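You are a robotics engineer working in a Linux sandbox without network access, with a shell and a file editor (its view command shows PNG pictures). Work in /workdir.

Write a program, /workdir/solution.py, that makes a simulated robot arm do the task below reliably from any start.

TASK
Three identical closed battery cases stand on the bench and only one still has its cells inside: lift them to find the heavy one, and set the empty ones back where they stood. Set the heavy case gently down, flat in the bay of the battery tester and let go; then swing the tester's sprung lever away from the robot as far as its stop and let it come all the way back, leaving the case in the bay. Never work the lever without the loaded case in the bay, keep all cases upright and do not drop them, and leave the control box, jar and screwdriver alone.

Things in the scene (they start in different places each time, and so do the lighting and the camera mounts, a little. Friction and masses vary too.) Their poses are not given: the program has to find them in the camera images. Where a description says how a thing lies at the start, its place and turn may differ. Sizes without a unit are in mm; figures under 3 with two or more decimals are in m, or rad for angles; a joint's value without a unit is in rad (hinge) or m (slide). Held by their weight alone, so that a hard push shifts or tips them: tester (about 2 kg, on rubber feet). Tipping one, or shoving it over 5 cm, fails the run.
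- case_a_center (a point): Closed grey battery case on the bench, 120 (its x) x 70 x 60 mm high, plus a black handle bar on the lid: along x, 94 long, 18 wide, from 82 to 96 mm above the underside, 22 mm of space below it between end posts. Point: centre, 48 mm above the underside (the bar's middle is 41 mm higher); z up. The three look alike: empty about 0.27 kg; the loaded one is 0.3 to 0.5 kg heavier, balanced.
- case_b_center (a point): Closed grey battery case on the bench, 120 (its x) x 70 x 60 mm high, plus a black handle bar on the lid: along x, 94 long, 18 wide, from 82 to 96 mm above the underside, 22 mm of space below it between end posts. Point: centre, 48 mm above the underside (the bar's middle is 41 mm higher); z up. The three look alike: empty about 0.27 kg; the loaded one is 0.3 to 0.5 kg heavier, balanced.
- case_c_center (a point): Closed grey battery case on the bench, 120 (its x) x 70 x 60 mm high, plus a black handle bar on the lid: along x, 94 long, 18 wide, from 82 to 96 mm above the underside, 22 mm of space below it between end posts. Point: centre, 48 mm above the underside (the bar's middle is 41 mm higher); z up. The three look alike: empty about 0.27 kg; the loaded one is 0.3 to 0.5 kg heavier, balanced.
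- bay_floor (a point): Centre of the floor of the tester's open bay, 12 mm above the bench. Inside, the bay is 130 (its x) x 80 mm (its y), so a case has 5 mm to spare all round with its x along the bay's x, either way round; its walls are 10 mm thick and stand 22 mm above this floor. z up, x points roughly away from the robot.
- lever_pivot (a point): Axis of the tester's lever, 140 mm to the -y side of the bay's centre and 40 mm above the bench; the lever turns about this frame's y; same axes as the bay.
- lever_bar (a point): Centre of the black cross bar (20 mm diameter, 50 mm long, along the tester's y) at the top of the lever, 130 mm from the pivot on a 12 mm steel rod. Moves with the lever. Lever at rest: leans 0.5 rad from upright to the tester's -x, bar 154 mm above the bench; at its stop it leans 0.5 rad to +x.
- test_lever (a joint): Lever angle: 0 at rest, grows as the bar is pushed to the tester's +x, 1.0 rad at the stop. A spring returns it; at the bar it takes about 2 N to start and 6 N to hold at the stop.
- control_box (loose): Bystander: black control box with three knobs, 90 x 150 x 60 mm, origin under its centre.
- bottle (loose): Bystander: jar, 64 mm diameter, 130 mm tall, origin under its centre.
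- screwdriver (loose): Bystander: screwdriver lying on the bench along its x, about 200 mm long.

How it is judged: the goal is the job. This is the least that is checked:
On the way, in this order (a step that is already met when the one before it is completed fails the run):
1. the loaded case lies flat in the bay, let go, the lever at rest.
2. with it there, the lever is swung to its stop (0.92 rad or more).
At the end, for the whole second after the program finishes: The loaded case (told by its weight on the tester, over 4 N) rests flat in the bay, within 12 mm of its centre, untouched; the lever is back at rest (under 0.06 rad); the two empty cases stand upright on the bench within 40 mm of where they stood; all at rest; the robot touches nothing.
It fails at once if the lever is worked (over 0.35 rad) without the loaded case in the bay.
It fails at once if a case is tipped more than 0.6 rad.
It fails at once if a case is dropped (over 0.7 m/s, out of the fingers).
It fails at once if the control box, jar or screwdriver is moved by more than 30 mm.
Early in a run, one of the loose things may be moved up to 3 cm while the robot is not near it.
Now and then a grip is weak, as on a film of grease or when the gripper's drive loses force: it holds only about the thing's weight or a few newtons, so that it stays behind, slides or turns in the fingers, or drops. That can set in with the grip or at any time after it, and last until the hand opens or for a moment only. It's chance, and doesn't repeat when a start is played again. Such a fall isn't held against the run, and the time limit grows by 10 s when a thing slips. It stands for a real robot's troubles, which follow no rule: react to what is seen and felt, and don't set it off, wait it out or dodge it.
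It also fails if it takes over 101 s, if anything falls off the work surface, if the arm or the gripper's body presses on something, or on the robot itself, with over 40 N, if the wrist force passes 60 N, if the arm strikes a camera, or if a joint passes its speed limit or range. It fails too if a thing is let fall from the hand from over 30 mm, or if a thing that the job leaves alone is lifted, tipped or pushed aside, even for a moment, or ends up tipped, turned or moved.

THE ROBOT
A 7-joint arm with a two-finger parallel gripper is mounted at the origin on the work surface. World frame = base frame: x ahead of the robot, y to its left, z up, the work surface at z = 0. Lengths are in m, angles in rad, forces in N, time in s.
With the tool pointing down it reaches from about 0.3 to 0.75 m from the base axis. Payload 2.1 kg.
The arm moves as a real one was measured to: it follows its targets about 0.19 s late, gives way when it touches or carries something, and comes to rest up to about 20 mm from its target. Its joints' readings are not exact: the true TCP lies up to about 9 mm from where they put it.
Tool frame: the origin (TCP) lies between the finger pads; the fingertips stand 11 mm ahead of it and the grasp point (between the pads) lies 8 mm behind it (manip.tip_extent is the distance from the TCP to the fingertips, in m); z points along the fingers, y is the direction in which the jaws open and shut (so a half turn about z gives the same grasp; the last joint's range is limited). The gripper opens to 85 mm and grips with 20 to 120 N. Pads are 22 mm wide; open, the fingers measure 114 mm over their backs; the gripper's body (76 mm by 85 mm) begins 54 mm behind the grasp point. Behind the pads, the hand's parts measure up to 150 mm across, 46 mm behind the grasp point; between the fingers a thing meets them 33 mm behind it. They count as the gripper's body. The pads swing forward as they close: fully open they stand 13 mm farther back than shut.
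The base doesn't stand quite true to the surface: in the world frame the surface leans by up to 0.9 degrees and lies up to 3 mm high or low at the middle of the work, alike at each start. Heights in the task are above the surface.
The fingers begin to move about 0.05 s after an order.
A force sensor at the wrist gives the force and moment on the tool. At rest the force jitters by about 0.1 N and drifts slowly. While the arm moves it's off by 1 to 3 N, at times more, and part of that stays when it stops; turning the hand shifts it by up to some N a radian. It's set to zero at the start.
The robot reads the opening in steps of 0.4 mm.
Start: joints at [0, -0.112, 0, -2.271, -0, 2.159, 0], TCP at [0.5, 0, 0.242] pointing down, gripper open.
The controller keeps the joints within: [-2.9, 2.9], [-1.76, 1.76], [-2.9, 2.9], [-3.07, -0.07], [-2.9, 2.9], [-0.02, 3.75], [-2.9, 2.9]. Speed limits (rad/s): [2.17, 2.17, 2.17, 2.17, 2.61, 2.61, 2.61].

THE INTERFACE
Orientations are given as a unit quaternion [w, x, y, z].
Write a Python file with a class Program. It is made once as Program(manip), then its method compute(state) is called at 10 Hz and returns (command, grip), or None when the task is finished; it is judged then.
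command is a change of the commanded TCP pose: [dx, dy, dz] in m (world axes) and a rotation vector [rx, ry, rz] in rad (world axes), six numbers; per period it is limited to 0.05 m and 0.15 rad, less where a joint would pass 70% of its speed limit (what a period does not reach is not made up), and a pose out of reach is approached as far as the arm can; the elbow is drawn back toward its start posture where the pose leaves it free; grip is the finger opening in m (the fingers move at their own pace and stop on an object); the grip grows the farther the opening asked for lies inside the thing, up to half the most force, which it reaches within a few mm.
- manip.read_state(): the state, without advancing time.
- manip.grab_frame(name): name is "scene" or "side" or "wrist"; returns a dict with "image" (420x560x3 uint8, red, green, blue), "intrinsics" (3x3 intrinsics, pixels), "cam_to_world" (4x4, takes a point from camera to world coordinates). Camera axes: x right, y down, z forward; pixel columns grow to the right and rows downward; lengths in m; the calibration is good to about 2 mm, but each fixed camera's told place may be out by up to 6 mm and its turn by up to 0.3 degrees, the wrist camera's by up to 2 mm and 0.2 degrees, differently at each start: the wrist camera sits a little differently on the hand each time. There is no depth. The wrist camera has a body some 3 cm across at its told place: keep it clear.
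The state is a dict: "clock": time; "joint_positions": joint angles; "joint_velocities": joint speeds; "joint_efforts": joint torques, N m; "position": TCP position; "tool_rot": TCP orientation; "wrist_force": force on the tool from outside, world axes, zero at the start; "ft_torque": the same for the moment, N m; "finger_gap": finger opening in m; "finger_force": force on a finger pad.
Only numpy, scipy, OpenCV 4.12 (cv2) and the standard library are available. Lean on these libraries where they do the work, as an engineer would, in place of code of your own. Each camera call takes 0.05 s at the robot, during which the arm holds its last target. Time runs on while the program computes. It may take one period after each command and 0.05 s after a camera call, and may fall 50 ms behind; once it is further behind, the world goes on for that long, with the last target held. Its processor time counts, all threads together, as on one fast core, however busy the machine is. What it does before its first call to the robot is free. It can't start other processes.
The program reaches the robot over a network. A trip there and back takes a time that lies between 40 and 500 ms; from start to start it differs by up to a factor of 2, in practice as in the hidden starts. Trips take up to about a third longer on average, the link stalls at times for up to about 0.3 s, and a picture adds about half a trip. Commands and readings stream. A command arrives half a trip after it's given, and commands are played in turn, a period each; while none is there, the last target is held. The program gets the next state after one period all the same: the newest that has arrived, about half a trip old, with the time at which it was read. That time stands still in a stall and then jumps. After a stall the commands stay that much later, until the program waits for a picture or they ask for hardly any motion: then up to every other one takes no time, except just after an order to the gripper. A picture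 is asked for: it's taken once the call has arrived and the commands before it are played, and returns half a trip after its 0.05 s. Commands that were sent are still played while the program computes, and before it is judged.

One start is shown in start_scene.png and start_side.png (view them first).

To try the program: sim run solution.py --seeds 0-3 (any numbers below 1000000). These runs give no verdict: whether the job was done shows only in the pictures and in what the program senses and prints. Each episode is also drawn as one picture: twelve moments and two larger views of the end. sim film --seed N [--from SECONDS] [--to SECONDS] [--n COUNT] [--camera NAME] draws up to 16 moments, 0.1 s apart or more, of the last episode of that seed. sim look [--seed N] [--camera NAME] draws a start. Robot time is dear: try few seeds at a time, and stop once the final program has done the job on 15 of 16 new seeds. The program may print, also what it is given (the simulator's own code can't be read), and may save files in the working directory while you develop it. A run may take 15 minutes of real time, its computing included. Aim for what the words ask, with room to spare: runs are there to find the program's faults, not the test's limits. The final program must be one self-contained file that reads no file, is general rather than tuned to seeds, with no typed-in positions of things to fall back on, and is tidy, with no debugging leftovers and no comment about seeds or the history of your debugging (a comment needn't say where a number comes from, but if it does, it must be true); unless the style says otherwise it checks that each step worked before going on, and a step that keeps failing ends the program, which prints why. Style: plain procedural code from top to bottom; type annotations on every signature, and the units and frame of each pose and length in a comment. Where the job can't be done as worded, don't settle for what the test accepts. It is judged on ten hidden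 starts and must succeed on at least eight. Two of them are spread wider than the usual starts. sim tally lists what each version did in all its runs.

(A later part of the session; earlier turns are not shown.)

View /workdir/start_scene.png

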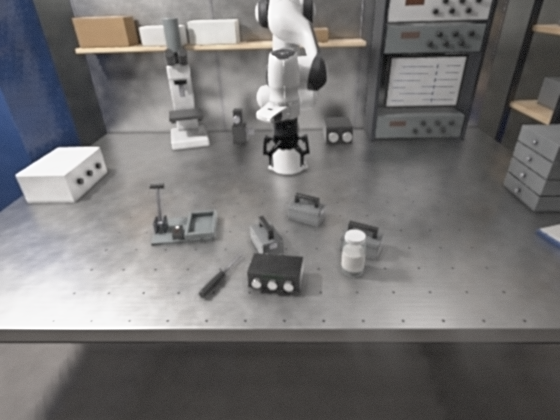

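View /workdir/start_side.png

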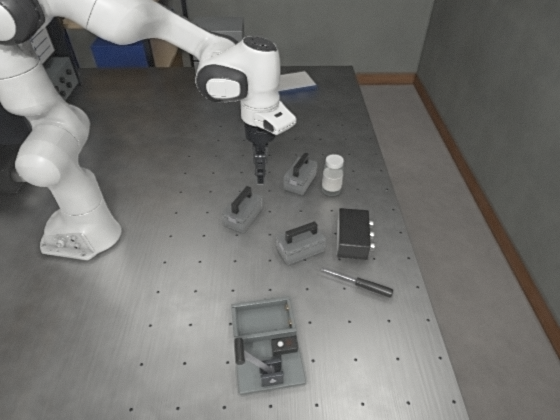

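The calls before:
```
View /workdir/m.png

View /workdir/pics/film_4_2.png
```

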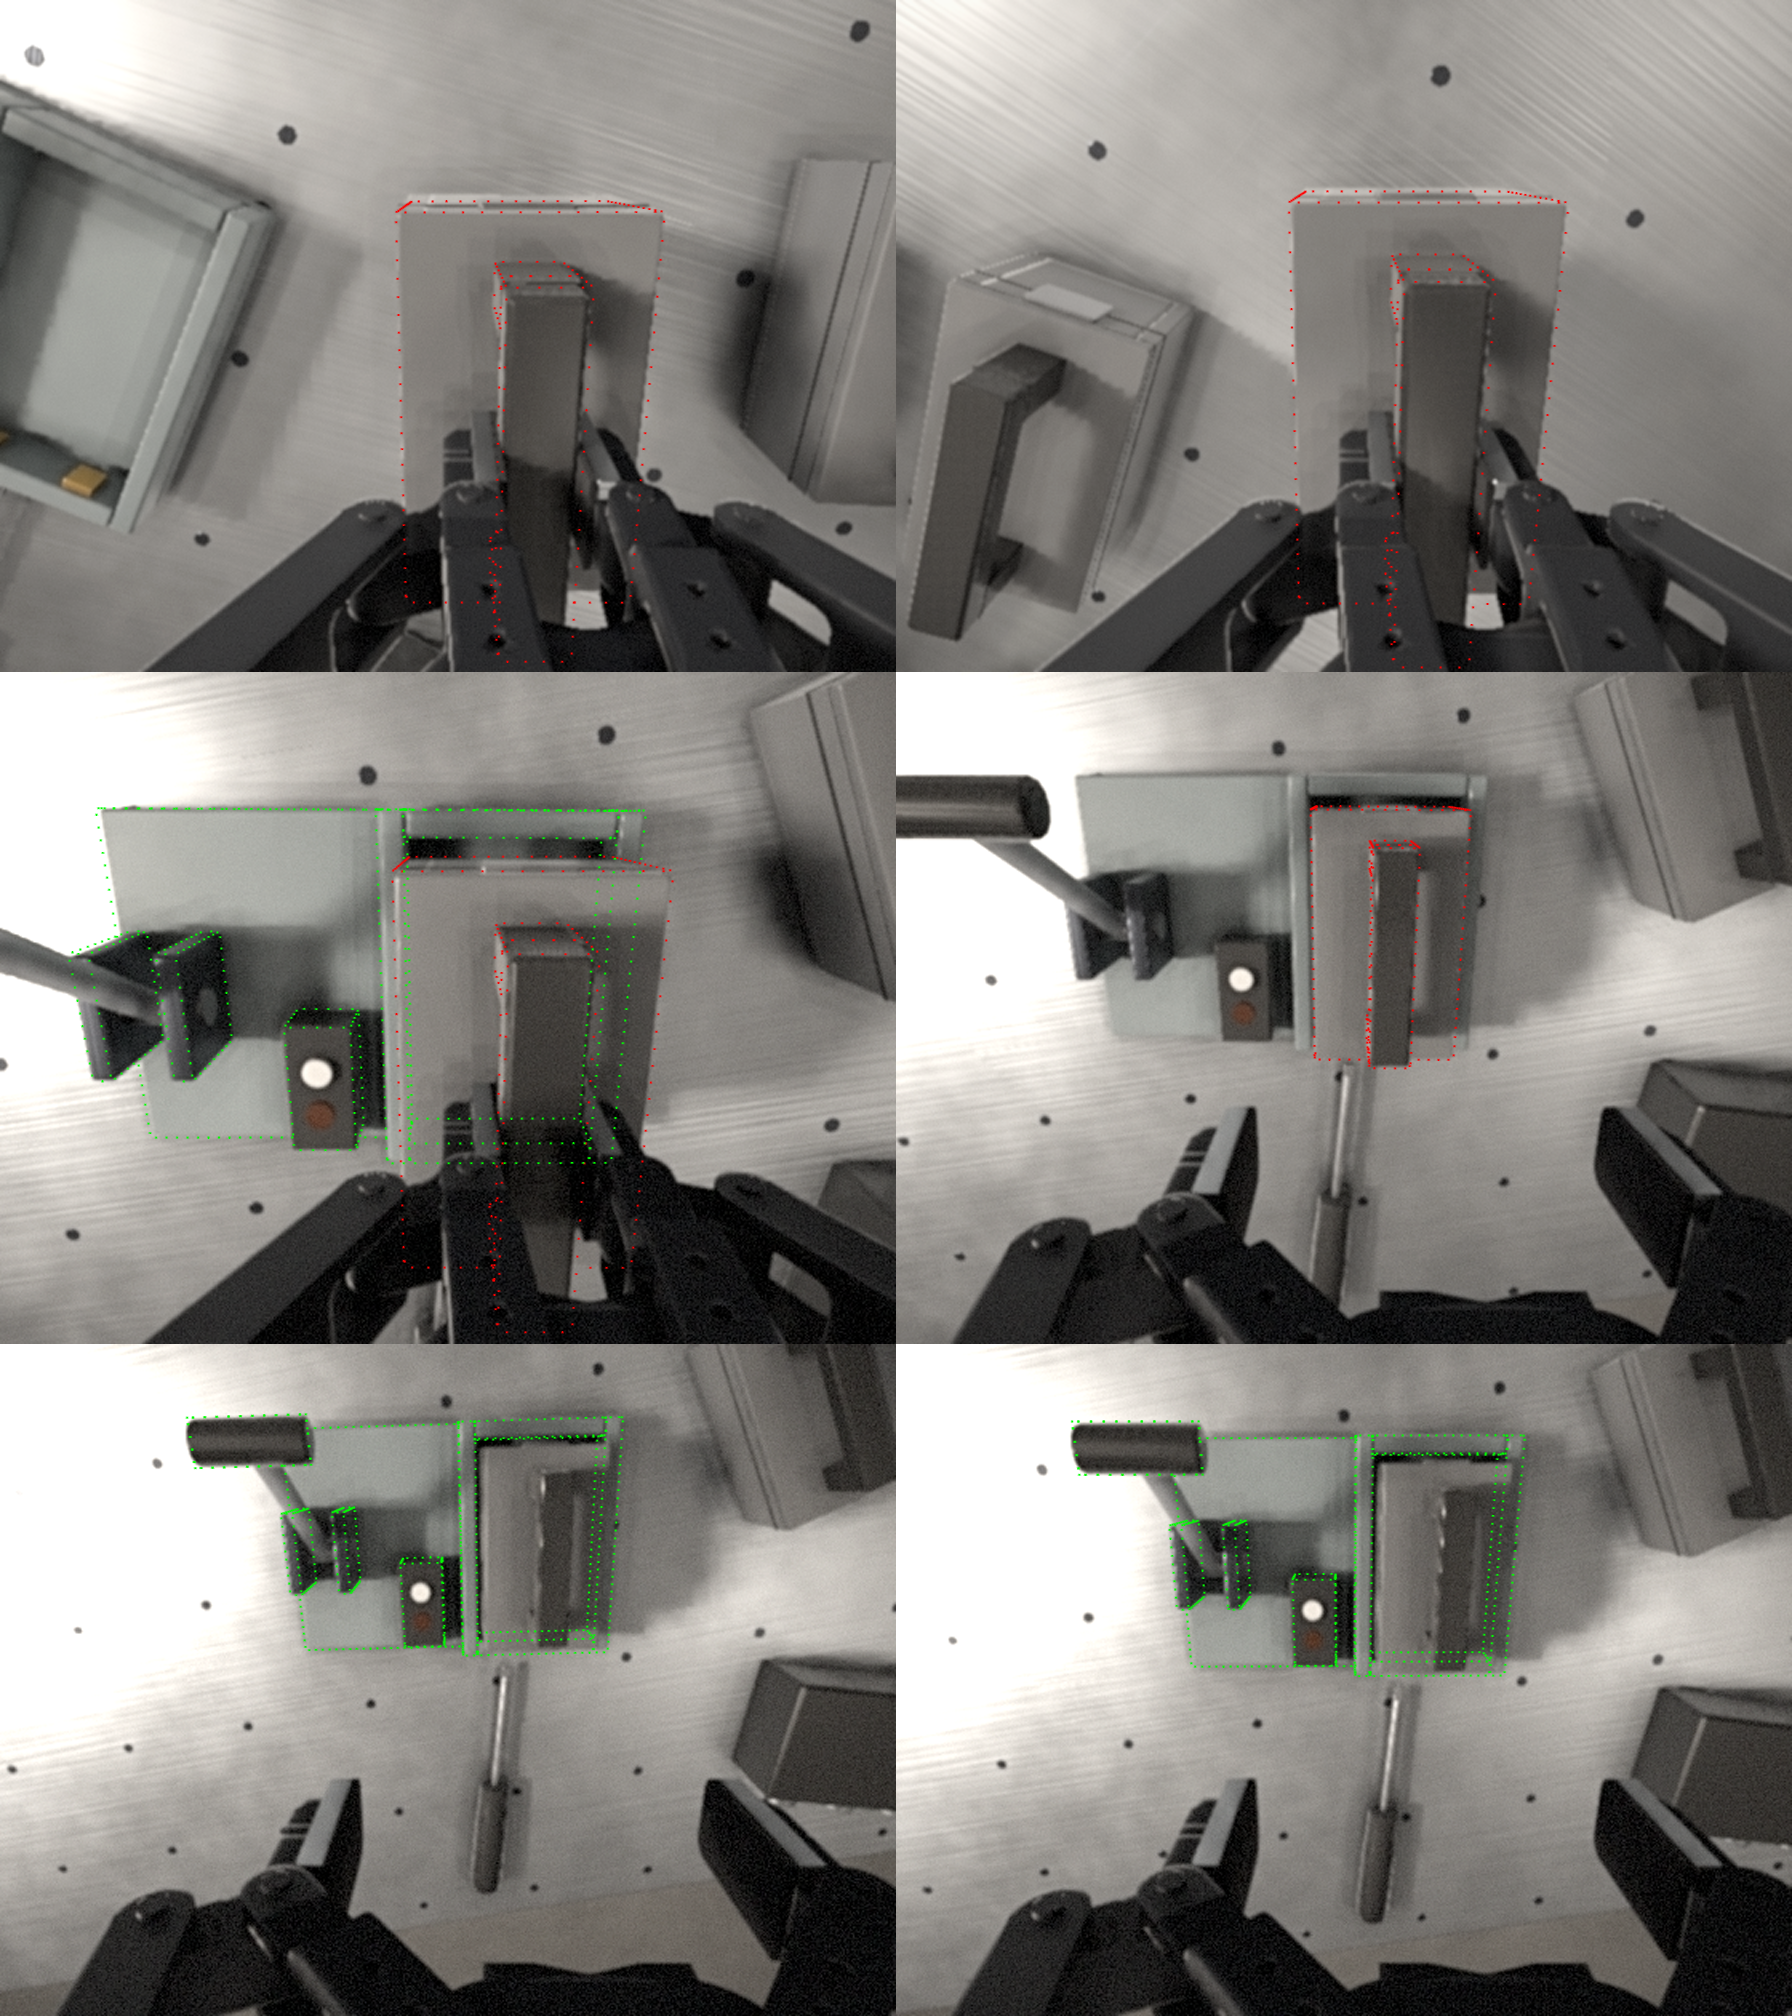

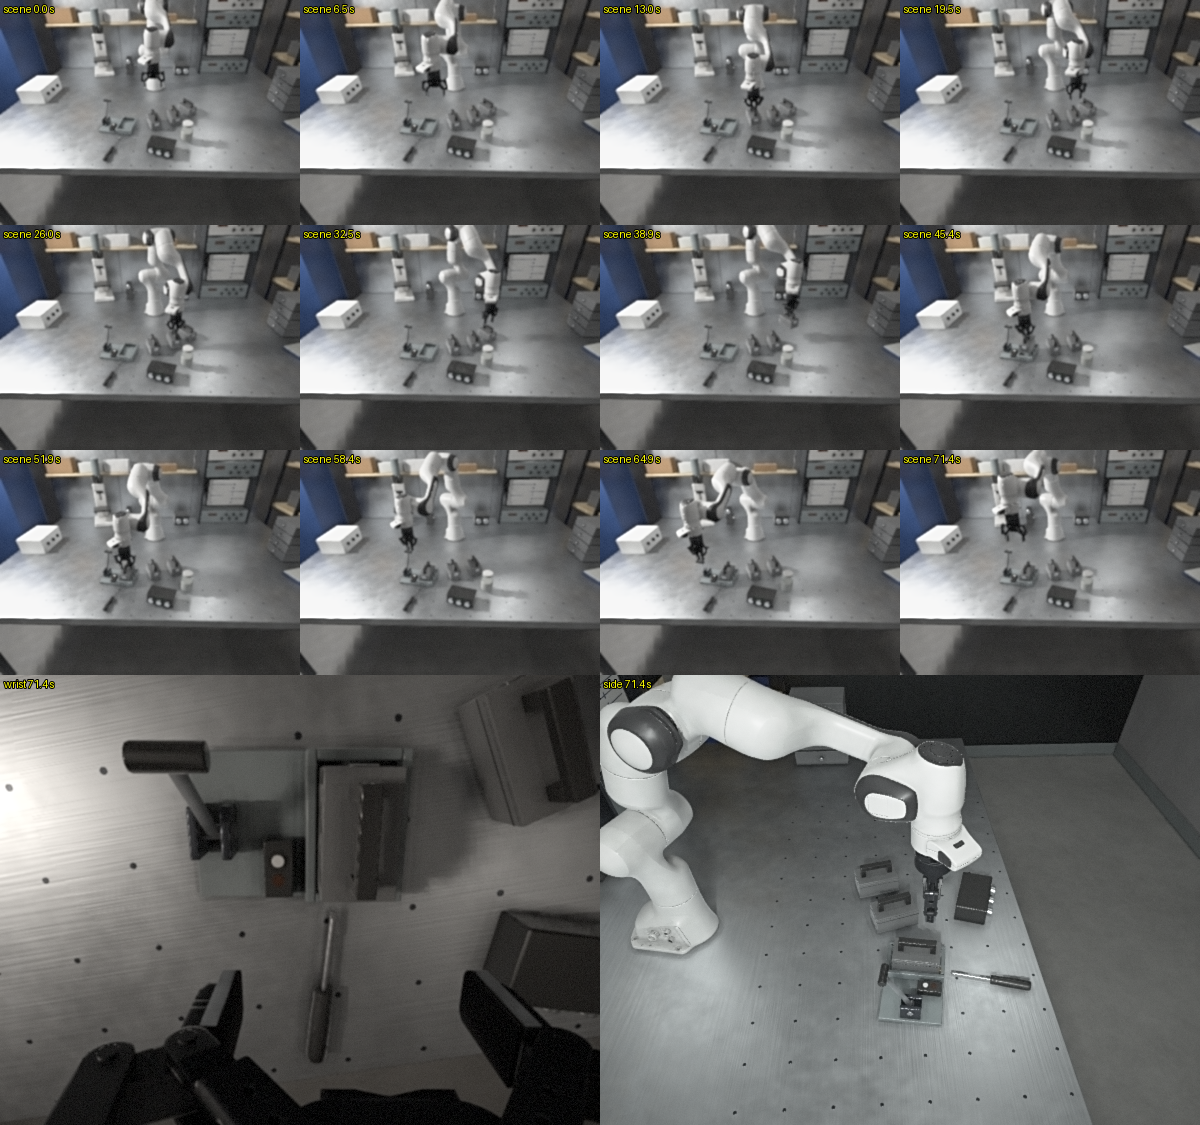

